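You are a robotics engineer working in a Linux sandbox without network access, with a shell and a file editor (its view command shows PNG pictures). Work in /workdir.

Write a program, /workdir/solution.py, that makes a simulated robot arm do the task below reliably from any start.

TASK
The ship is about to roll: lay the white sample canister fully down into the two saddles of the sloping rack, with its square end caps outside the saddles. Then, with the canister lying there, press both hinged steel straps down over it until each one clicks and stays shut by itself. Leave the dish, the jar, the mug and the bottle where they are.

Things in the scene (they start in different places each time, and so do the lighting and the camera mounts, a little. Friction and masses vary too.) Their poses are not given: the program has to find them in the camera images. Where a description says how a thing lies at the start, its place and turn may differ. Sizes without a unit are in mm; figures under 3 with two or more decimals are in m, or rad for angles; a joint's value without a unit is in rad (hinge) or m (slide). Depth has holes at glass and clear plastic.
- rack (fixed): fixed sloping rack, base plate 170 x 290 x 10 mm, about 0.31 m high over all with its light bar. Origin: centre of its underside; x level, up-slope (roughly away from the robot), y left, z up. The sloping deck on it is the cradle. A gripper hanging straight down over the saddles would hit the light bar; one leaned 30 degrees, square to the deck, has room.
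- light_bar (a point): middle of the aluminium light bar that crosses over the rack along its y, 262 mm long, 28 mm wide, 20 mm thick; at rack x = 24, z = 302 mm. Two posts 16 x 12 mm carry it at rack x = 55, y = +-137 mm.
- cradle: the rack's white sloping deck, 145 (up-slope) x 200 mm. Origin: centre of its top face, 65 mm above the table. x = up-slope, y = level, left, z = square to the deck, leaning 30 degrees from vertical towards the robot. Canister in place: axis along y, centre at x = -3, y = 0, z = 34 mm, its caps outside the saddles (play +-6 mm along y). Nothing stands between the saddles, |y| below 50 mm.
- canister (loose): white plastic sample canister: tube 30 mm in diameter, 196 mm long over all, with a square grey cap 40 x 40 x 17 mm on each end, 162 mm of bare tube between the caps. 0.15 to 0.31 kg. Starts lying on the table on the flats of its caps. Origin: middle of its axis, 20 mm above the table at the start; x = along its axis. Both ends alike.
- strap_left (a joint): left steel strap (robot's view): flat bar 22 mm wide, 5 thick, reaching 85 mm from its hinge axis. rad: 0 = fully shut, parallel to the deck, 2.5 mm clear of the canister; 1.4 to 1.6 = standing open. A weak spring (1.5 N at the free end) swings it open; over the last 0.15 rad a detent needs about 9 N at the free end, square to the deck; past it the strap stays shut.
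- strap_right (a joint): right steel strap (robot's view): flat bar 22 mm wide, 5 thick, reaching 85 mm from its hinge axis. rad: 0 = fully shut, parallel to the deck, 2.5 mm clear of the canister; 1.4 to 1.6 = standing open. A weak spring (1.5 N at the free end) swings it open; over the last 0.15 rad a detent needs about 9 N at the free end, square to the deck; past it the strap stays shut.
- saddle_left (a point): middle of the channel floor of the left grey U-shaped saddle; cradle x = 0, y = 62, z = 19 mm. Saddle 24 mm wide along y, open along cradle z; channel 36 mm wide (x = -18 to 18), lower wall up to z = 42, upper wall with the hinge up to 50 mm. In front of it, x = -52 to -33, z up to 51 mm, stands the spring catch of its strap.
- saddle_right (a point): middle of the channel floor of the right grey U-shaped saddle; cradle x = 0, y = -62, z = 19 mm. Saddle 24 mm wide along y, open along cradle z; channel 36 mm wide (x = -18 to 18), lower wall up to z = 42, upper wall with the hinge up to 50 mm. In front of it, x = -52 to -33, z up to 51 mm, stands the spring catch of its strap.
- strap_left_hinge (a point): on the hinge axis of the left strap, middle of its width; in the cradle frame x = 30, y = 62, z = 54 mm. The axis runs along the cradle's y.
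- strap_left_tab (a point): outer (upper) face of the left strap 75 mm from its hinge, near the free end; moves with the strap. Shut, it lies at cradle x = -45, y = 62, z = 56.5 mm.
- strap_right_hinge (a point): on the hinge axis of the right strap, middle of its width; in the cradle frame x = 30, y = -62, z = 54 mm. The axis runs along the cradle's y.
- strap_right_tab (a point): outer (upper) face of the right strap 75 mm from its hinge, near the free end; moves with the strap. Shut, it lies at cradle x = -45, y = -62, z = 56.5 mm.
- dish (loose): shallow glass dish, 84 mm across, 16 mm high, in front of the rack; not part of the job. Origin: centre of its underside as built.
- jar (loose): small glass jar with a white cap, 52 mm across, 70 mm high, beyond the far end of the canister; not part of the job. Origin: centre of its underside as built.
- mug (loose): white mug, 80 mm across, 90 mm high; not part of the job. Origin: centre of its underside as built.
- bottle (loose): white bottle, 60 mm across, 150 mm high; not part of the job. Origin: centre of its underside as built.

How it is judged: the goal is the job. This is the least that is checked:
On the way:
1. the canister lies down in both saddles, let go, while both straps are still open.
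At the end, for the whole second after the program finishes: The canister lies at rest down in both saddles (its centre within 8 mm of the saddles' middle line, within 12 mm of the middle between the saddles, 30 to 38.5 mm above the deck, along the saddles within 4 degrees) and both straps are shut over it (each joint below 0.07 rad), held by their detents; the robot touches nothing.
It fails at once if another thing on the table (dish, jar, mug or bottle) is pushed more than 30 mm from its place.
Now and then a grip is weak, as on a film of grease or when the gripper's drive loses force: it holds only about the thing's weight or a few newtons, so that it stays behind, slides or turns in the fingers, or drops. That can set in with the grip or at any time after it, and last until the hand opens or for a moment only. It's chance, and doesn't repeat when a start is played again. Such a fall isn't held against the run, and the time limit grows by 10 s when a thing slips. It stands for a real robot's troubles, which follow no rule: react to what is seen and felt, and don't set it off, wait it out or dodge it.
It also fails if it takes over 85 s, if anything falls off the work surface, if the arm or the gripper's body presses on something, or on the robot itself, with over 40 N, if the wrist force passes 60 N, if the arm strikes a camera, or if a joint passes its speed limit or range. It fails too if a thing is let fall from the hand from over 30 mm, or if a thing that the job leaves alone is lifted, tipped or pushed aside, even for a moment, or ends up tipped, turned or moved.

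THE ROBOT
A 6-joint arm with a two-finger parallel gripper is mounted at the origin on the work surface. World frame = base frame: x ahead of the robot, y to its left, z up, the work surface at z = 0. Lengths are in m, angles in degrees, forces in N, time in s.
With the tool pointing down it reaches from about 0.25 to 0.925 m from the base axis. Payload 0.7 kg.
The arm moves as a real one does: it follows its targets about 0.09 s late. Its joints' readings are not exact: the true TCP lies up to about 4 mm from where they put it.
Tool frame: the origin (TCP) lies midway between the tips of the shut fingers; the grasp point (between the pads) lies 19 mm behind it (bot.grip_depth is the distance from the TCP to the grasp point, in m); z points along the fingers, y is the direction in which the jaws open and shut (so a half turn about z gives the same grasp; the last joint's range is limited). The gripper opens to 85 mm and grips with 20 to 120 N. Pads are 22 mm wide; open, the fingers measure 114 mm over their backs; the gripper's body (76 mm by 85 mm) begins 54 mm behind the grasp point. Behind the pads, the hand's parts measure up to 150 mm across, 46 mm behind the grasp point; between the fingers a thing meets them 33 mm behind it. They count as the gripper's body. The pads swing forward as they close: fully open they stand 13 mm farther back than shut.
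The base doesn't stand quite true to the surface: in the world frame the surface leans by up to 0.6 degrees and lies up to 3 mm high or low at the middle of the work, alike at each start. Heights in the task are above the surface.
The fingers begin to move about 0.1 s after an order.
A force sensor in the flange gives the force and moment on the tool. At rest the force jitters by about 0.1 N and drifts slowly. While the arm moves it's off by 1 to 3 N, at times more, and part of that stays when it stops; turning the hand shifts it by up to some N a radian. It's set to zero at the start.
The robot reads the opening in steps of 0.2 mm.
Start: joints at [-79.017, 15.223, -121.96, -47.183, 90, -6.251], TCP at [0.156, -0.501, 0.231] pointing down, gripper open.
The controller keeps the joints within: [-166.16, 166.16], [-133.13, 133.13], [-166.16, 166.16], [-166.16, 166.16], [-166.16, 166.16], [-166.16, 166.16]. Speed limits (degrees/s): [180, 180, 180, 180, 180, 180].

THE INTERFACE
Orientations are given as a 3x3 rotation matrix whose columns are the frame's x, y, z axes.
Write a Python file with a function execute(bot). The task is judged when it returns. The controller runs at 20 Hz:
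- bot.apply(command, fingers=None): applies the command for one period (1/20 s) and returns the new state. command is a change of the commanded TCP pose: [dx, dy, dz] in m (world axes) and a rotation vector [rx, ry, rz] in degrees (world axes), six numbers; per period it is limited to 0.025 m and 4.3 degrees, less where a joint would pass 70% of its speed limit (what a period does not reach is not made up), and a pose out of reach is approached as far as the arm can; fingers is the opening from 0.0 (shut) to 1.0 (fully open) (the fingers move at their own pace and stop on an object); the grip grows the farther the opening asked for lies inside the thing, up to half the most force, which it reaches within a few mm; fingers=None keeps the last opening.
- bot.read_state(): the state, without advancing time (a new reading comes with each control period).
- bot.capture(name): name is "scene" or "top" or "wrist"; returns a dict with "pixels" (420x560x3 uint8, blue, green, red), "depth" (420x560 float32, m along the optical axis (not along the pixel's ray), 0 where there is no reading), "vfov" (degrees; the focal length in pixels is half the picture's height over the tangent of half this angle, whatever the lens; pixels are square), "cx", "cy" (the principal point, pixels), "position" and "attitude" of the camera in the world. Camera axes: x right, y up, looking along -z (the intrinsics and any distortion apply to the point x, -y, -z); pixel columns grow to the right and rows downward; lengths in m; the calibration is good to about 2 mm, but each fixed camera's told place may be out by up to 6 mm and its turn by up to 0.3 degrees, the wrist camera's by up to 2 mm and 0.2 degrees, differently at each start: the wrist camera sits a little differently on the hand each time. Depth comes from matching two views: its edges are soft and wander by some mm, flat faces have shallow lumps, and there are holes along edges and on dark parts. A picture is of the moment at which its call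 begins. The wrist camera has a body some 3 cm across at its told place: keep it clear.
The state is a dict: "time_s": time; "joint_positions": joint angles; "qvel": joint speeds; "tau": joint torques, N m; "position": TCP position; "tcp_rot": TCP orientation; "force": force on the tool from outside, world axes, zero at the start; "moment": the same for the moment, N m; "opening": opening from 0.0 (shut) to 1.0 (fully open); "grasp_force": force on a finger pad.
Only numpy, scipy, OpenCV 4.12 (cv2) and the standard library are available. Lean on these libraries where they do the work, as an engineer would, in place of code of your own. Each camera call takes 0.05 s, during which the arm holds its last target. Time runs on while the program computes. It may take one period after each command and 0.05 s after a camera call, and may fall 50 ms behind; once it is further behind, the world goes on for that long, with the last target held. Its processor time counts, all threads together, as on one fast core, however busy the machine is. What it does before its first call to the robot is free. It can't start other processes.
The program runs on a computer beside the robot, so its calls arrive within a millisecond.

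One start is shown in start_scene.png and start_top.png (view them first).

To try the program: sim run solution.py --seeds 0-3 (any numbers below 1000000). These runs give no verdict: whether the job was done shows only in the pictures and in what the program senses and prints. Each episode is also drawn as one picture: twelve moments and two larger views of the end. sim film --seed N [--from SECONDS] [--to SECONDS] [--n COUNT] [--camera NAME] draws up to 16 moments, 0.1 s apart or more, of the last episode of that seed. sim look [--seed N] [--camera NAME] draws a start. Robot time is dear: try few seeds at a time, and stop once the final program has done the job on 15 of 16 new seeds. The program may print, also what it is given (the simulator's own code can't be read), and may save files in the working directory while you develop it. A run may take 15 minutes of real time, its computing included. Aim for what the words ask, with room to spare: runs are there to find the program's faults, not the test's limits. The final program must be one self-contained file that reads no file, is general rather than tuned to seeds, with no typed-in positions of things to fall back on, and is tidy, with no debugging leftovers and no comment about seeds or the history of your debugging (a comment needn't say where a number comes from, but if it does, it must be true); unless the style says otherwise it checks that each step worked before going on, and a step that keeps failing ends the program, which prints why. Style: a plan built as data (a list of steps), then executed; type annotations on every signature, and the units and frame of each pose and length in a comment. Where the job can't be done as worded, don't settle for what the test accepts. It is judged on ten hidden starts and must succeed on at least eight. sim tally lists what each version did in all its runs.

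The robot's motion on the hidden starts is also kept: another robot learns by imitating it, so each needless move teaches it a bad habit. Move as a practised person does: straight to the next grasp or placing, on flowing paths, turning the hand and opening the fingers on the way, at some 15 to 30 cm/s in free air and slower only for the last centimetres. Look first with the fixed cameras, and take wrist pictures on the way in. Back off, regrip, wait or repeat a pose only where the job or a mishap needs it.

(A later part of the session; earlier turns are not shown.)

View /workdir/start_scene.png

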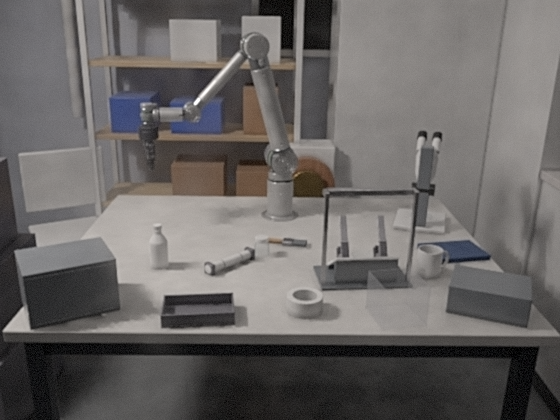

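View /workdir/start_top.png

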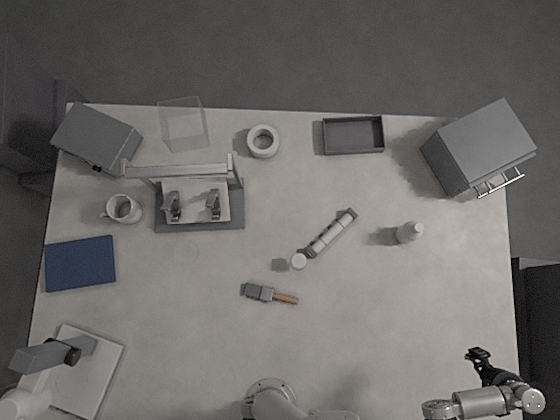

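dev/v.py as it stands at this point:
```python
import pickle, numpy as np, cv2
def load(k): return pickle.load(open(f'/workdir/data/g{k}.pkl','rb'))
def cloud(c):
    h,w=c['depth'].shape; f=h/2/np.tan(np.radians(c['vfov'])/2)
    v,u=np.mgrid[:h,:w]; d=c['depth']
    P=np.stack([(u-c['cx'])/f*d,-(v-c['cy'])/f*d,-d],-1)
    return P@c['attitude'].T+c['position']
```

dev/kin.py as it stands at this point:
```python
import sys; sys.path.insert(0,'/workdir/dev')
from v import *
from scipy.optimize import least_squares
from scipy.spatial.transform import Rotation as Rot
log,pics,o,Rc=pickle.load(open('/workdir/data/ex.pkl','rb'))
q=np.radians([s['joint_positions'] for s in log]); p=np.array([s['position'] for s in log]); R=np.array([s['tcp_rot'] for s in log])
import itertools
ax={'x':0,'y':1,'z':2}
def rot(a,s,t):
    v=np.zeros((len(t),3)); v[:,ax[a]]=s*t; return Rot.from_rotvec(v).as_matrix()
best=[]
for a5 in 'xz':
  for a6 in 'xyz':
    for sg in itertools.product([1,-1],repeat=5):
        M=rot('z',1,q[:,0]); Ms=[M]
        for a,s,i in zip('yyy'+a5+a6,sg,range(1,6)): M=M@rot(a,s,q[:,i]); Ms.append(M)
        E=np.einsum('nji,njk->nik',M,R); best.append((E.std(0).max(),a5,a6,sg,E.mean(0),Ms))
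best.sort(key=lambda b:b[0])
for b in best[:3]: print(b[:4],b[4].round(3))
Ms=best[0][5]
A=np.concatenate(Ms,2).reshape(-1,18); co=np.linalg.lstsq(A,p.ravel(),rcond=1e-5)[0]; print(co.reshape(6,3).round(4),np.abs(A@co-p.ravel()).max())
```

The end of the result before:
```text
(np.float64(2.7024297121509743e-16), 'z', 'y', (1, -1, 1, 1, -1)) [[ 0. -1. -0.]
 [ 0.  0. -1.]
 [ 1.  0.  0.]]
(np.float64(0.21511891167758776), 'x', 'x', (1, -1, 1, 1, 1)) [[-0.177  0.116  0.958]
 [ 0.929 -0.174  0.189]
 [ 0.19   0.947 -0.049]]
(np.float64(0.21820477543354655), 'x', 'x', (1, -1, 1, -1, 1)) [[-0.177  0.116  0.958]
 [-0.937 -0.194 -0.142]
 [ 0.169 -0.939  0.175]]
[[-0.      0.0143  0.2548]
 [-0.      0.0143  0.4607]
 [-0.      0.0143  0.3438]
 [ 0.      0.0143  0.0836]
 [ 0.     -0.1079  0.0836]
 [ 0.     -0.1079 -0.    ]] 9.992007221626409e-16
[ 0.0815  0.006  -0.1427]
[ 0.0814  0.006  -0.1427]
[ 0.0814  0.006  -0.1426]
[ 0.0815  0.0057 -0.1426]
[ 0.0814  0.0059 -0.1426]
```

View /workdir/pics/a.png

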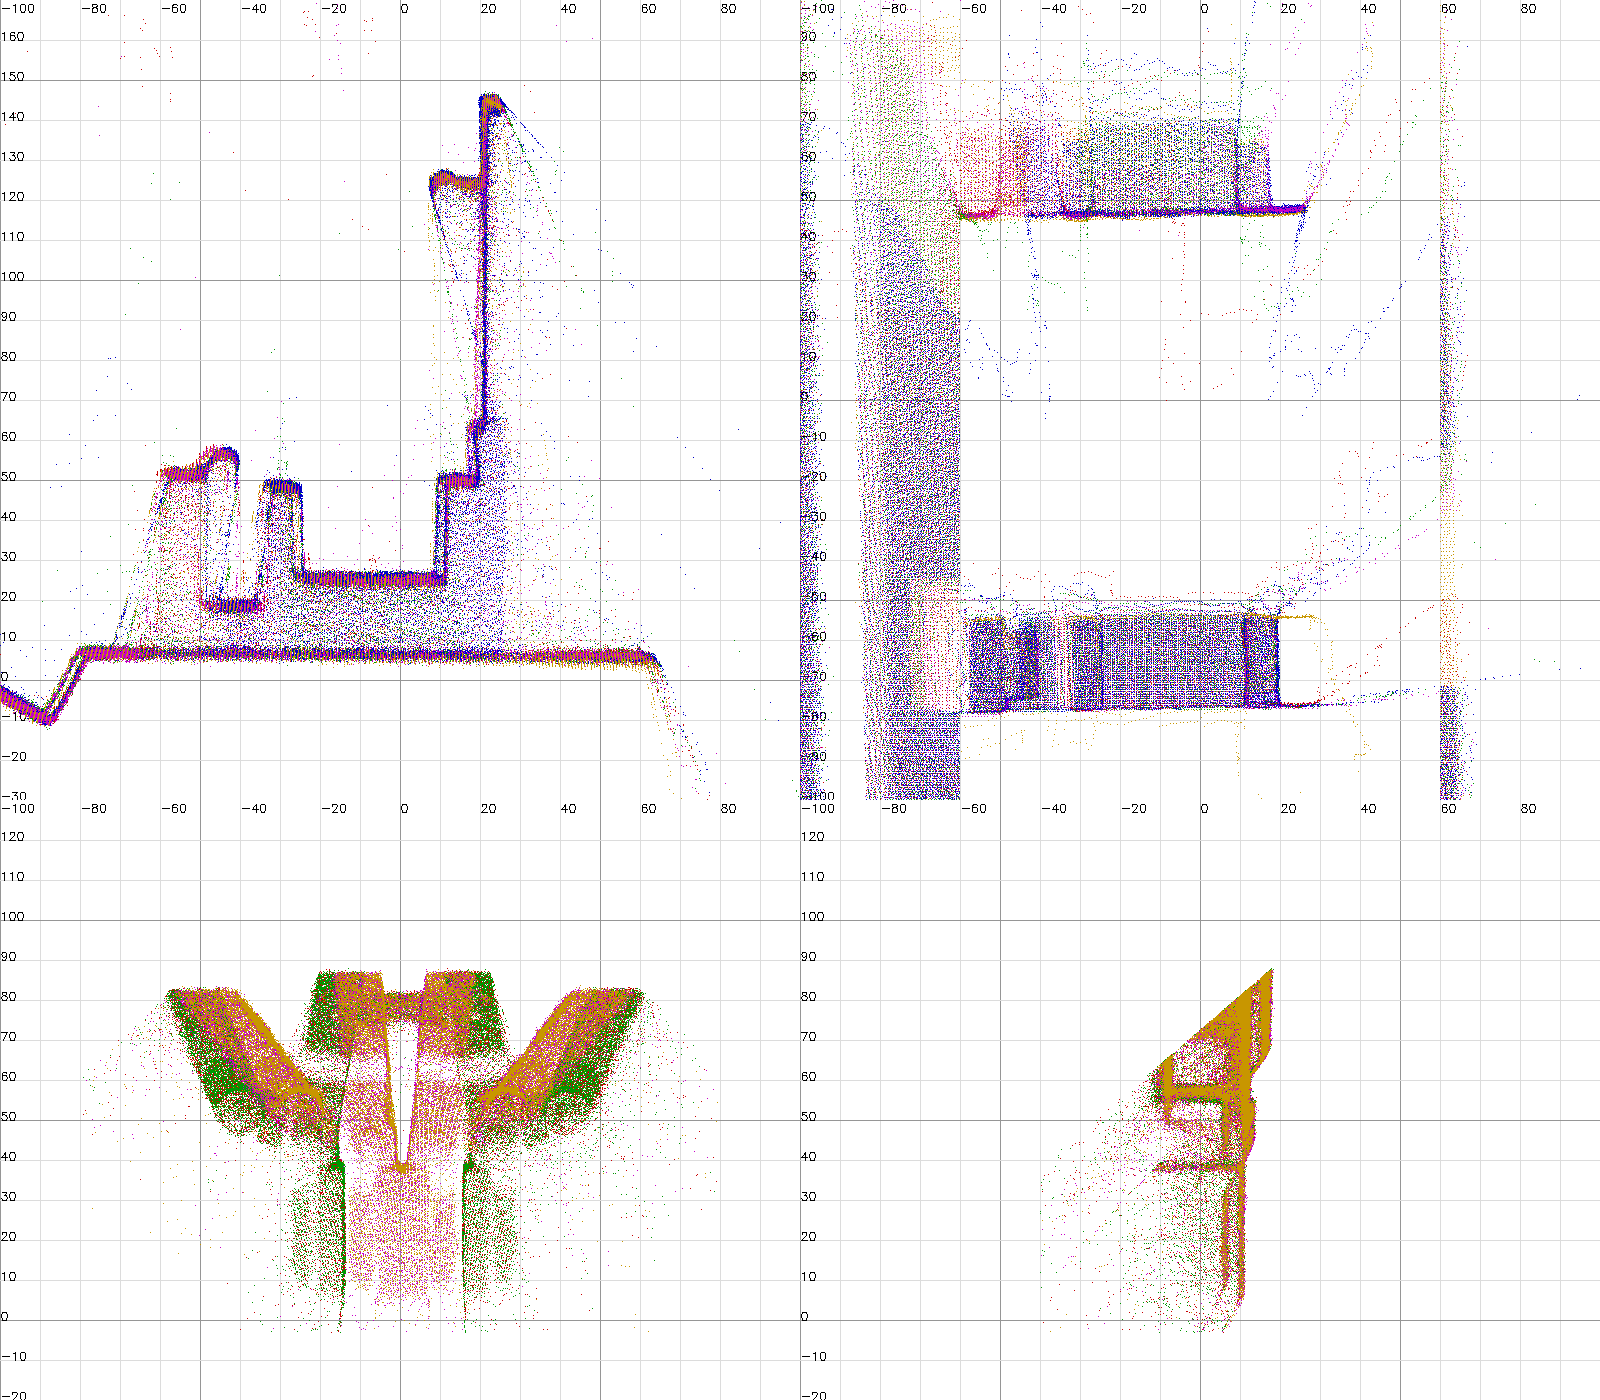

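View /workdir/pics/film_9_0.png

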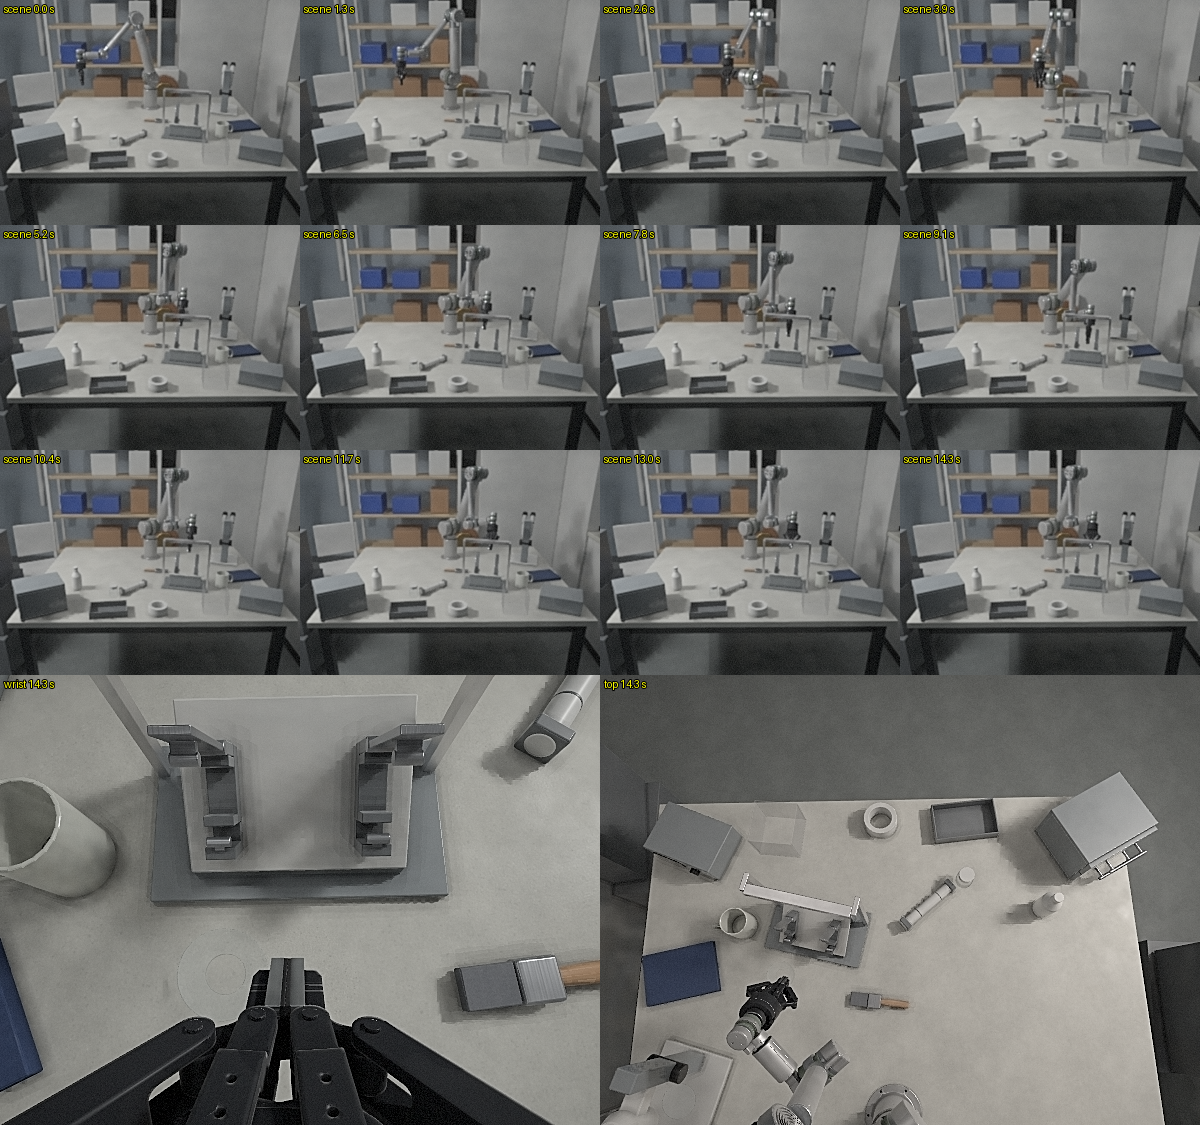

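```bash
cd /workdir; time sim look --seed 8 --camera top; for s in $(seq 9 47); do sim look --seed $s --camera top; done > looks.txt; tail -2 looks.txt; ls pics | head -50
```

```text
picture: /workdir/pics/look_1.png
picture: /workdir/pics/look_39.png
picture: /workdir/pics/look_40.png
a.png
b.png
film_9_0.png
look_1.png
look_10.png
look_11.png
look_12.png
look_13.png
look_14.png
look_15.png
look_16.png
look_17.png
look_18.png
look_19.png
look_2.png
look_20.png
look_21.png
look_22.png
look_23.png
look_24.png
look_25.png
look_26.png
look_27.png
look_28.png
look_29.png
look_3.png
look_30.png
look_31.png
look_32.png
look_33.png
look_34.png
look_35.png
look_36.png
look_37.png
look_38.png
look_39.png
look_4.png
look_40.png
look_5.png
look_6.png
look_7.png
look_8.png
look_9.png

real	0m1.433s
user	0m0.022s
sys	0m0.004s
```

```bash
cd /workdir; python3 - <<'E'
import cv2,numpy as np
ims=[]
for i in range(1,41):
    m=cv2.imread(f'pics/look_{i}.png'); m=cv2.resize(m,(560,420))[110:330,90:490].copy(); cv2.putText(m,str(i+7),(5,210),0,.7,(0,0,255),2); ims.append(m)
cv2.imwrite('pics/a.png',np.vstack([np.hstack(ims[i:i+5]) for i in range(0,40,5)]))
E
```

View /workdir/pics/a.png

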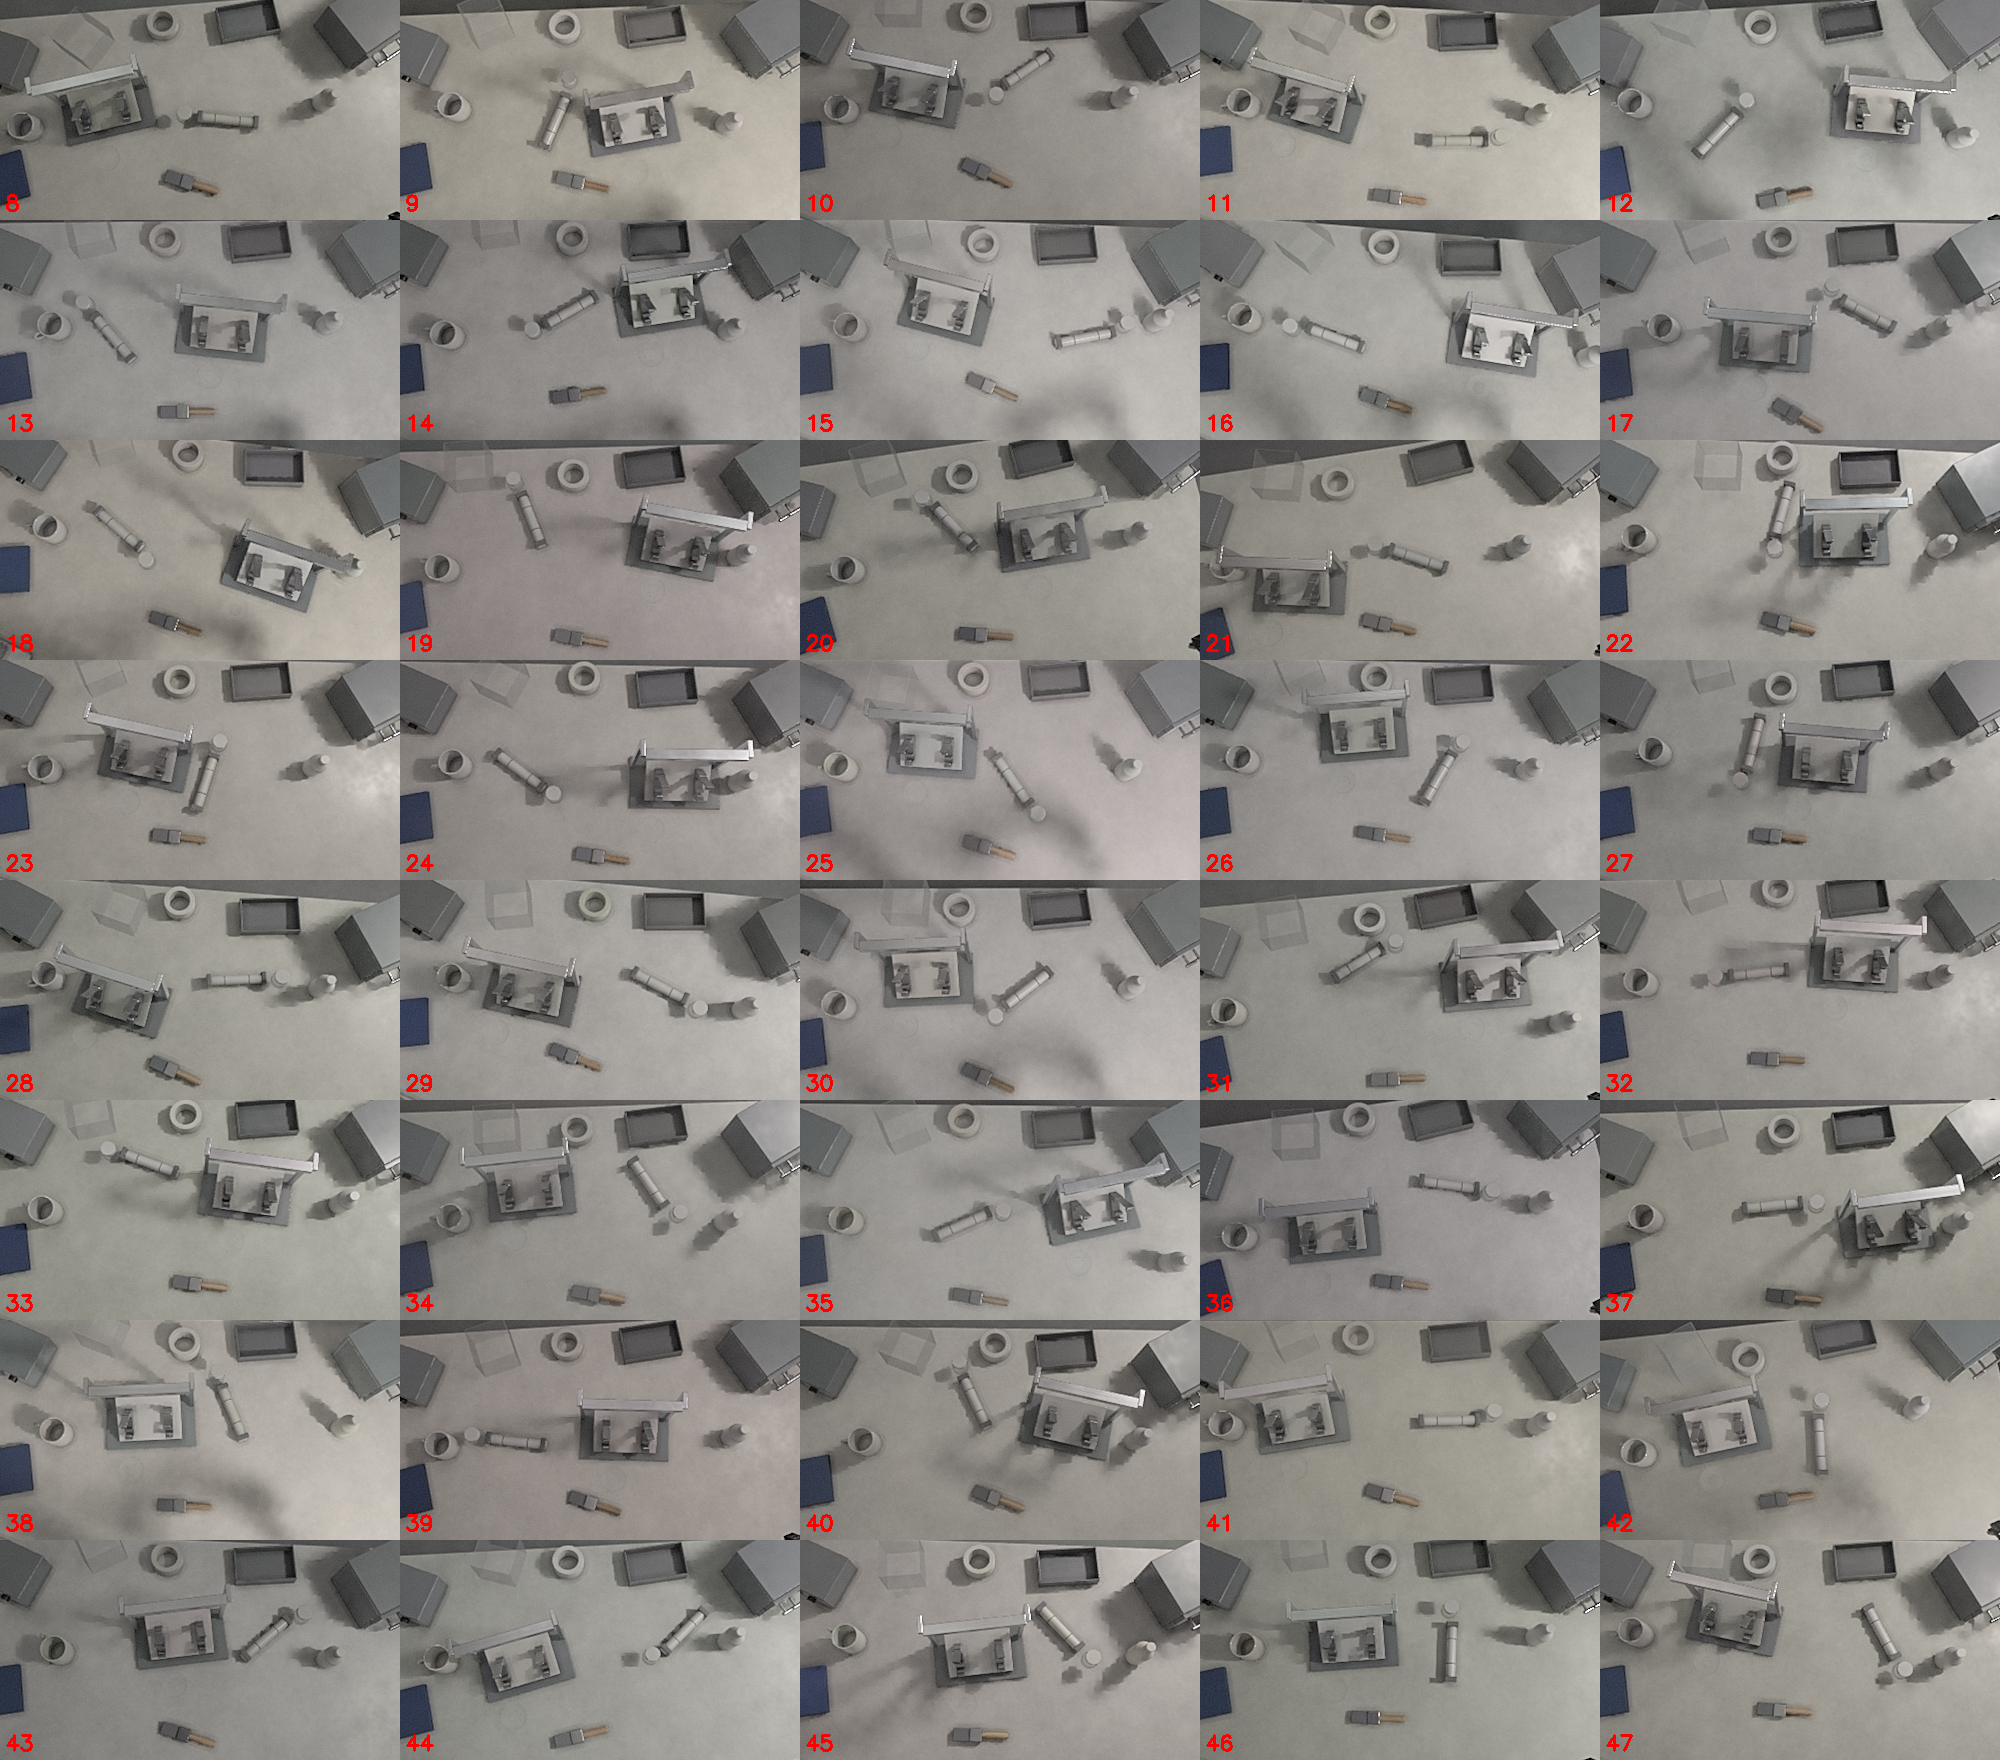

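```bash
cd /workdir; cat >> dev/v.py <<'E'
def plot(Q,a,b,lo,hi,s=4,col=None,im=None,g=10):
    W,H=int((hi[0]-lo[0])*s),int((hi[1]-lo[1])*s)
    if im is None:
        im=np.full((H,W,3),255,np.uint8)
        for x in range(lo[0],hi[0],g):
            cv2.line(im,((x-lo[0])*s,0),((x-lo[0])*s,H),(220,220,220) if x%(5*g) else (150,150,150)); 
            if x%(2*g)==0: cv2.putText(im,str(x),((x-lo[0])*s,12),0,.4,(0,0,0))
        for y in range(lo[1],hi[1],g):
            cv2.line(im,(0,H-(y-lo[1])*s),(W,H-(y-lo[1])*s),(220,220,220) if y%(5*g) else (150,150,150)); cv2.putText(im,str(y),(0,H-(y-lo[1])*s),0,.4,(0,0,0))
    u=((Q[:,a]*1000-lo[0])*s).astype(int); v=H-((Q[:,b]*1000-lo[1])*s).astype(int); m=(u>=1)&(u<W)&(v>=1)&(v<H)
    for du in (0,1):
        for dv in (0,1): im[v[m]-dv,u[m]-du]=col or (0,0,200)
    return im
E
python3 - <<'E'
import sys; sys.path.insert(0,'/workdir/dev')
from v import *
from scipy.spatial.transform import Rotation as Rot
log,pics,o,Rc=pickle.load(open('/workdir/data/ex.pkl','rb'))
pics+= [(load(k),load(k)['state']) for k in range(4)]
A=B=C=D=None
for p,s in pics:
    q=s['joint_positions']; R4=Rot.from_euler('ZY',[q[0],q[1]-q[2]+q[3]],degrees=True).as_matrix()
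    W=s['position']-.2158*s['tcp_rot'][:,2]
    for n,cl in (('top',(0,0,200)),('scene',(200,0,0))):
        c=p[n]; d=c['depth']; ok=(cv2.dilate(d,np.ones((3,3)))-cv2.erode(d,np.ones((3,3))))<.05
        P=cloud(c)[(d>0)&ok]; P=P[(P[:,2]>.1)&((((P-o)@Rc)[:,0])<.1)]
        Q=(P-W)@R4; Q=Q[np.linalg.norm(Q,axis=1)<.3]
        A=plot(Q[abs(Q[:,0])<.05],2,1,(-300,-200),(100,200),2,cl,A,20); B=plot(Q[abs(Q[:,1]+.03)<.09],2,0,(-300,-200),(100,200),2,cl,B,20)
        T=(P-s['position'])@s['tcp_rot']*[1,1,-1]; T=T[(abs(T[:,0])<.12)&(abs(T[:,1])<.12)&(T[:,2]>0)]
        C=plot(T,0,2,(-200,-100),(200,300),2,cl,C,20); D=plot(T,1,2,(-200,-100),(200,300),2,cl,D,20)
cv2.imwrite('/workdir/pics/a.png',np.vstack([np.hstack([A,B]),np.hstack([C,D])]))
cv2.imwrite('/workdir/pics/b.png',np.hstack([cv2.resize(pics[i][0]['top']['pixels'][220:420,x:x+200],None,fx=4,fy=4,interpolation=cv2.INTER_CUBIC) for i,x in ((0,240),(3,90))]))
E
```

View /workdir/pics/a.png

View /workdir/pics/b.png

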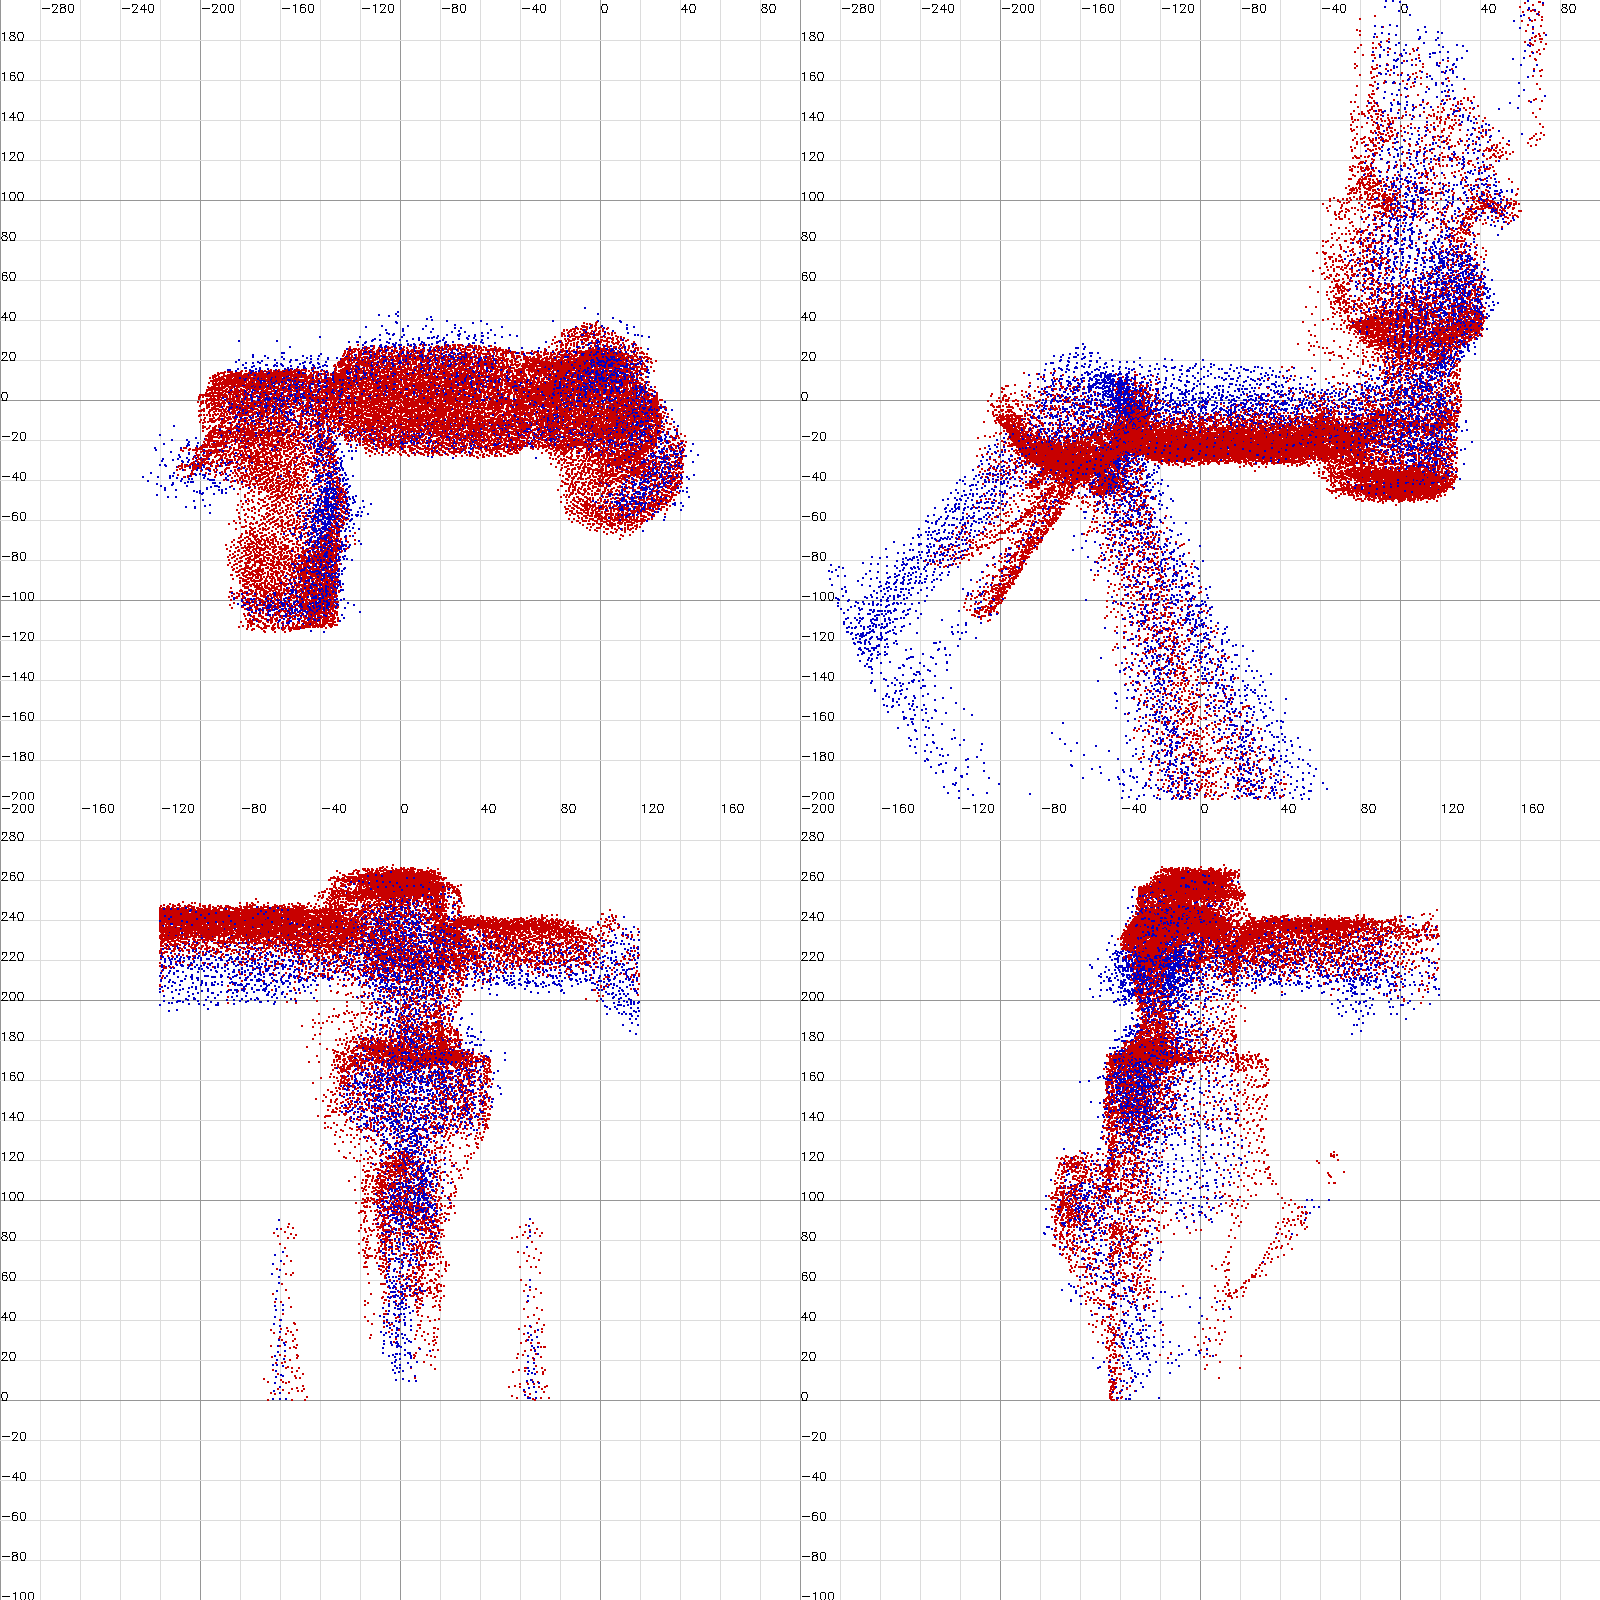

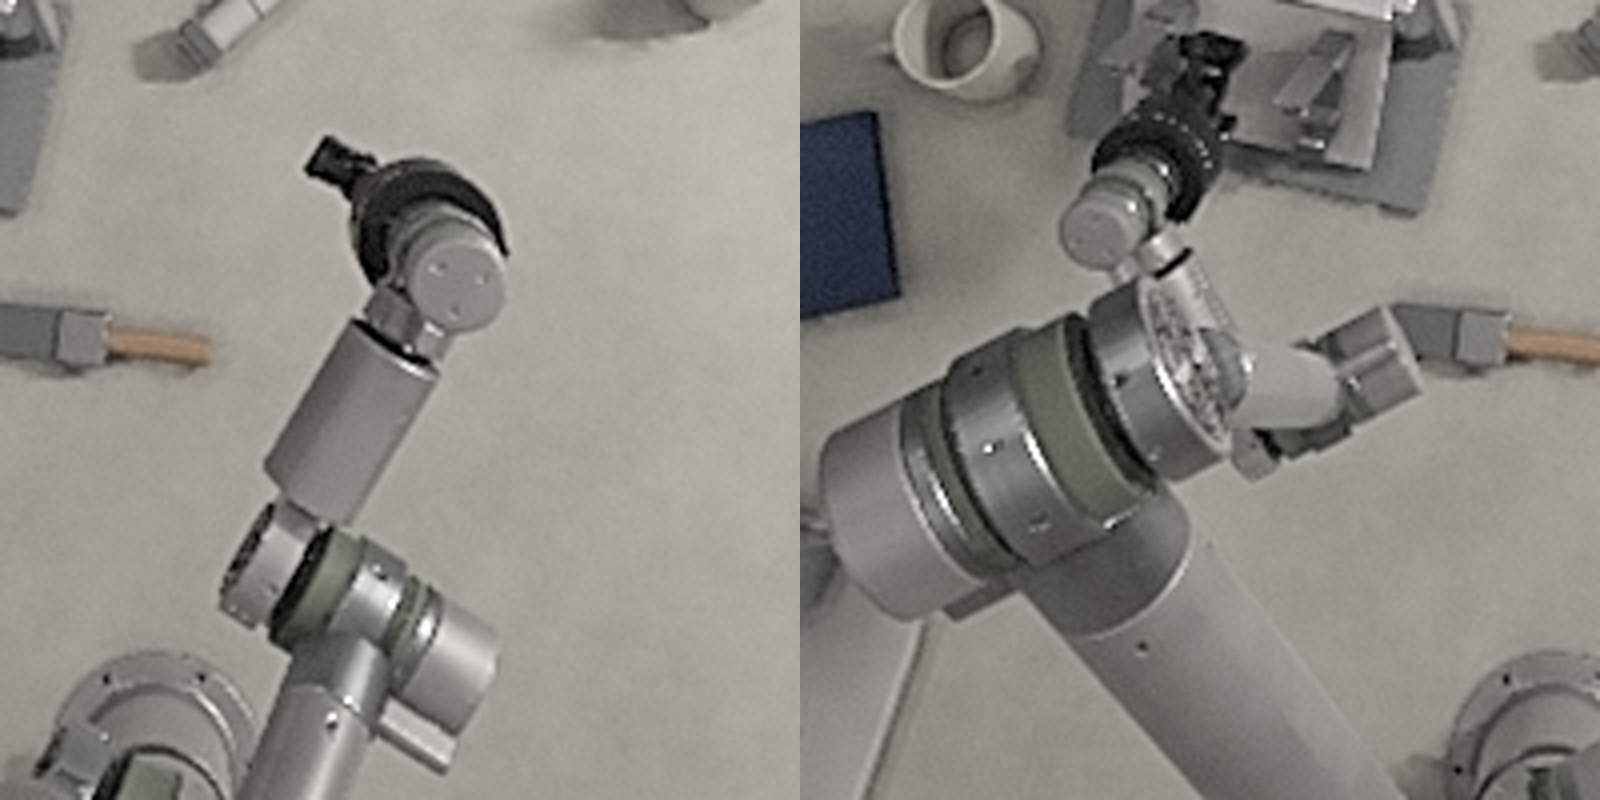

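```bash
cd /workdir; python3 - <<'E'
import sys; sys.path.insert(0,'/workdir/dev')
from v import *
from scipy.spatial.transform import Rotation as Rot
log,pics,o,Rc=pickle.load(open('/workdir/data/ex.pkl','rb'))
o2=o+Rc@[-.0075,-.003,.0063]; Rr=Rc@Rot.from_euler('y',30.4,degrees=True).as_matrix()
A=B=None
for p,s in pics:
  for n,cl in (('wrist',(0,0,200)),('top',(200,0,0)),('scene',(0,150,0))):
    if n!='wrist' and p is not pics[0][0]: continue
    c=p[n]; P=cloud(c)[c['depth']>0]; T=(P-s['position'])@s['tcp_rot']
    hand=(abs(T[:,0])<.04)&(T[:,2]<.003)&(abs(T[:,1])<.08)
    Q=(P[~hand]-o2)@Rr+[0,0,.065]; Q=Q[(abs(Q[:,1])<.16)&(abs(Q[:,0])<.12)]
    if n=='wrist': Q=Q[::4]
    A=plot(Q,0,2,(-120,-20),(120,330),3,cl,A); B=plot(Q[Q[:,2]>.006],1,2,(-160,-20),(160,330),3,cl,B)
cv2.imwrite('/workdir/pics/a.png',np.hstack([A,B]))
E
```

View /workdir/pics/a.png

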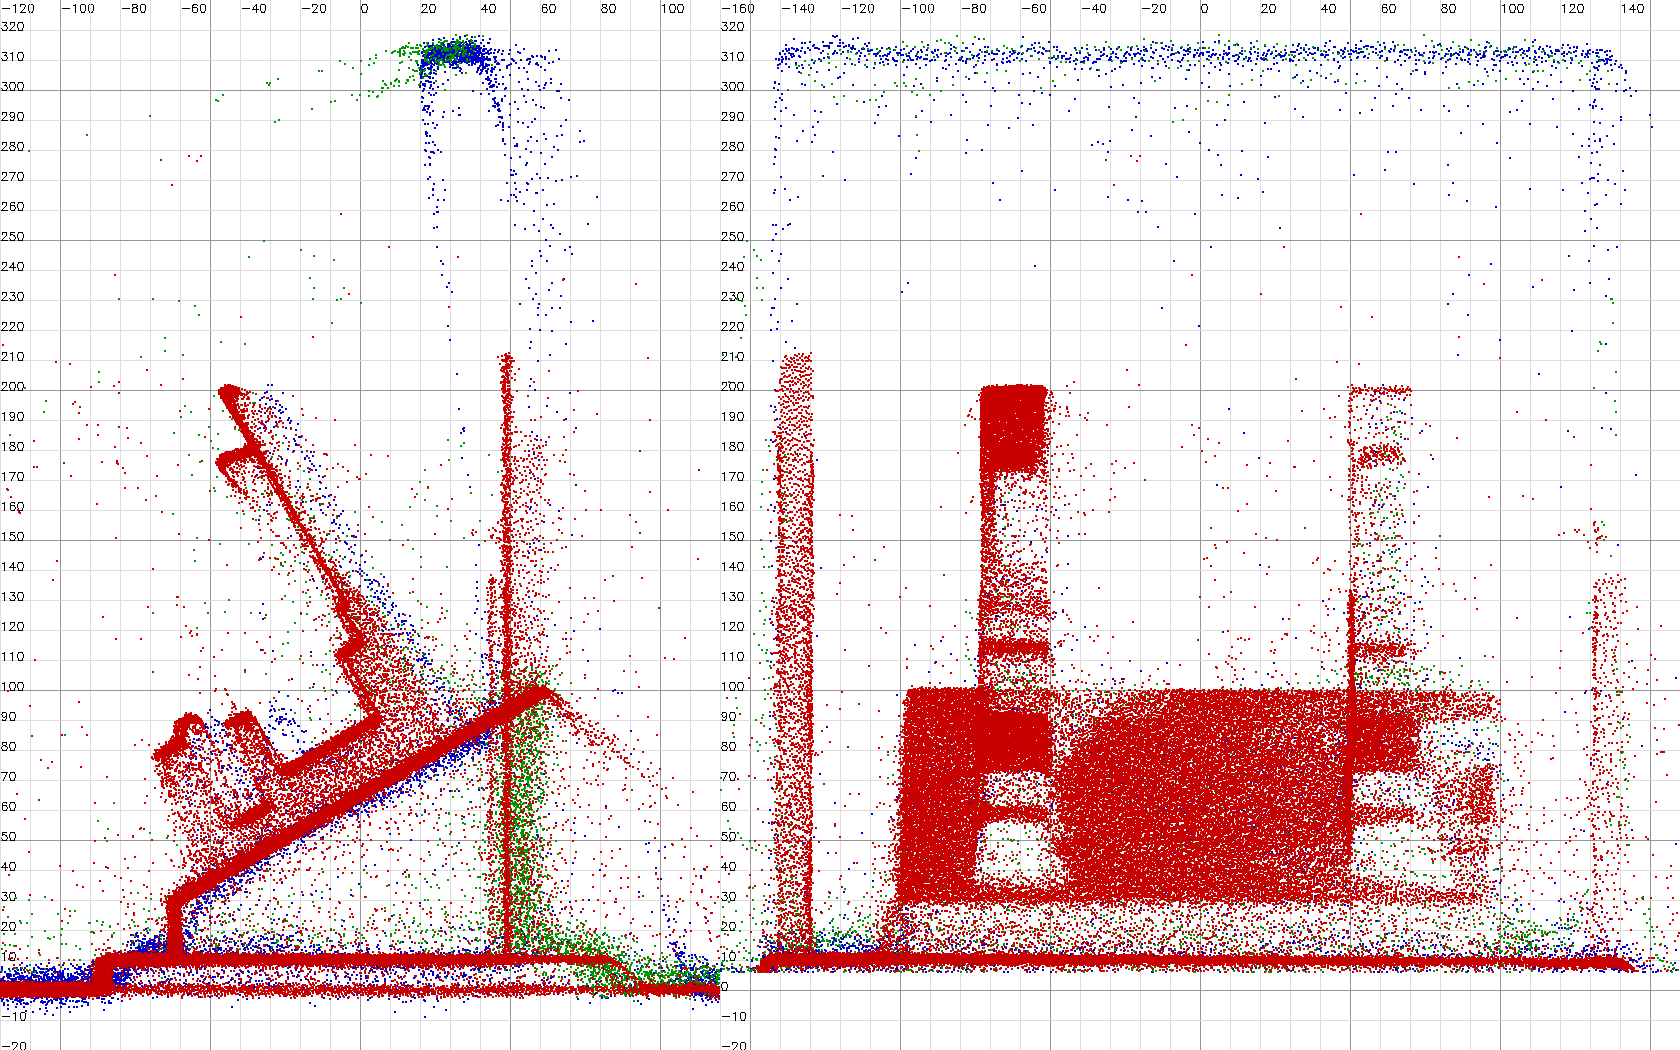

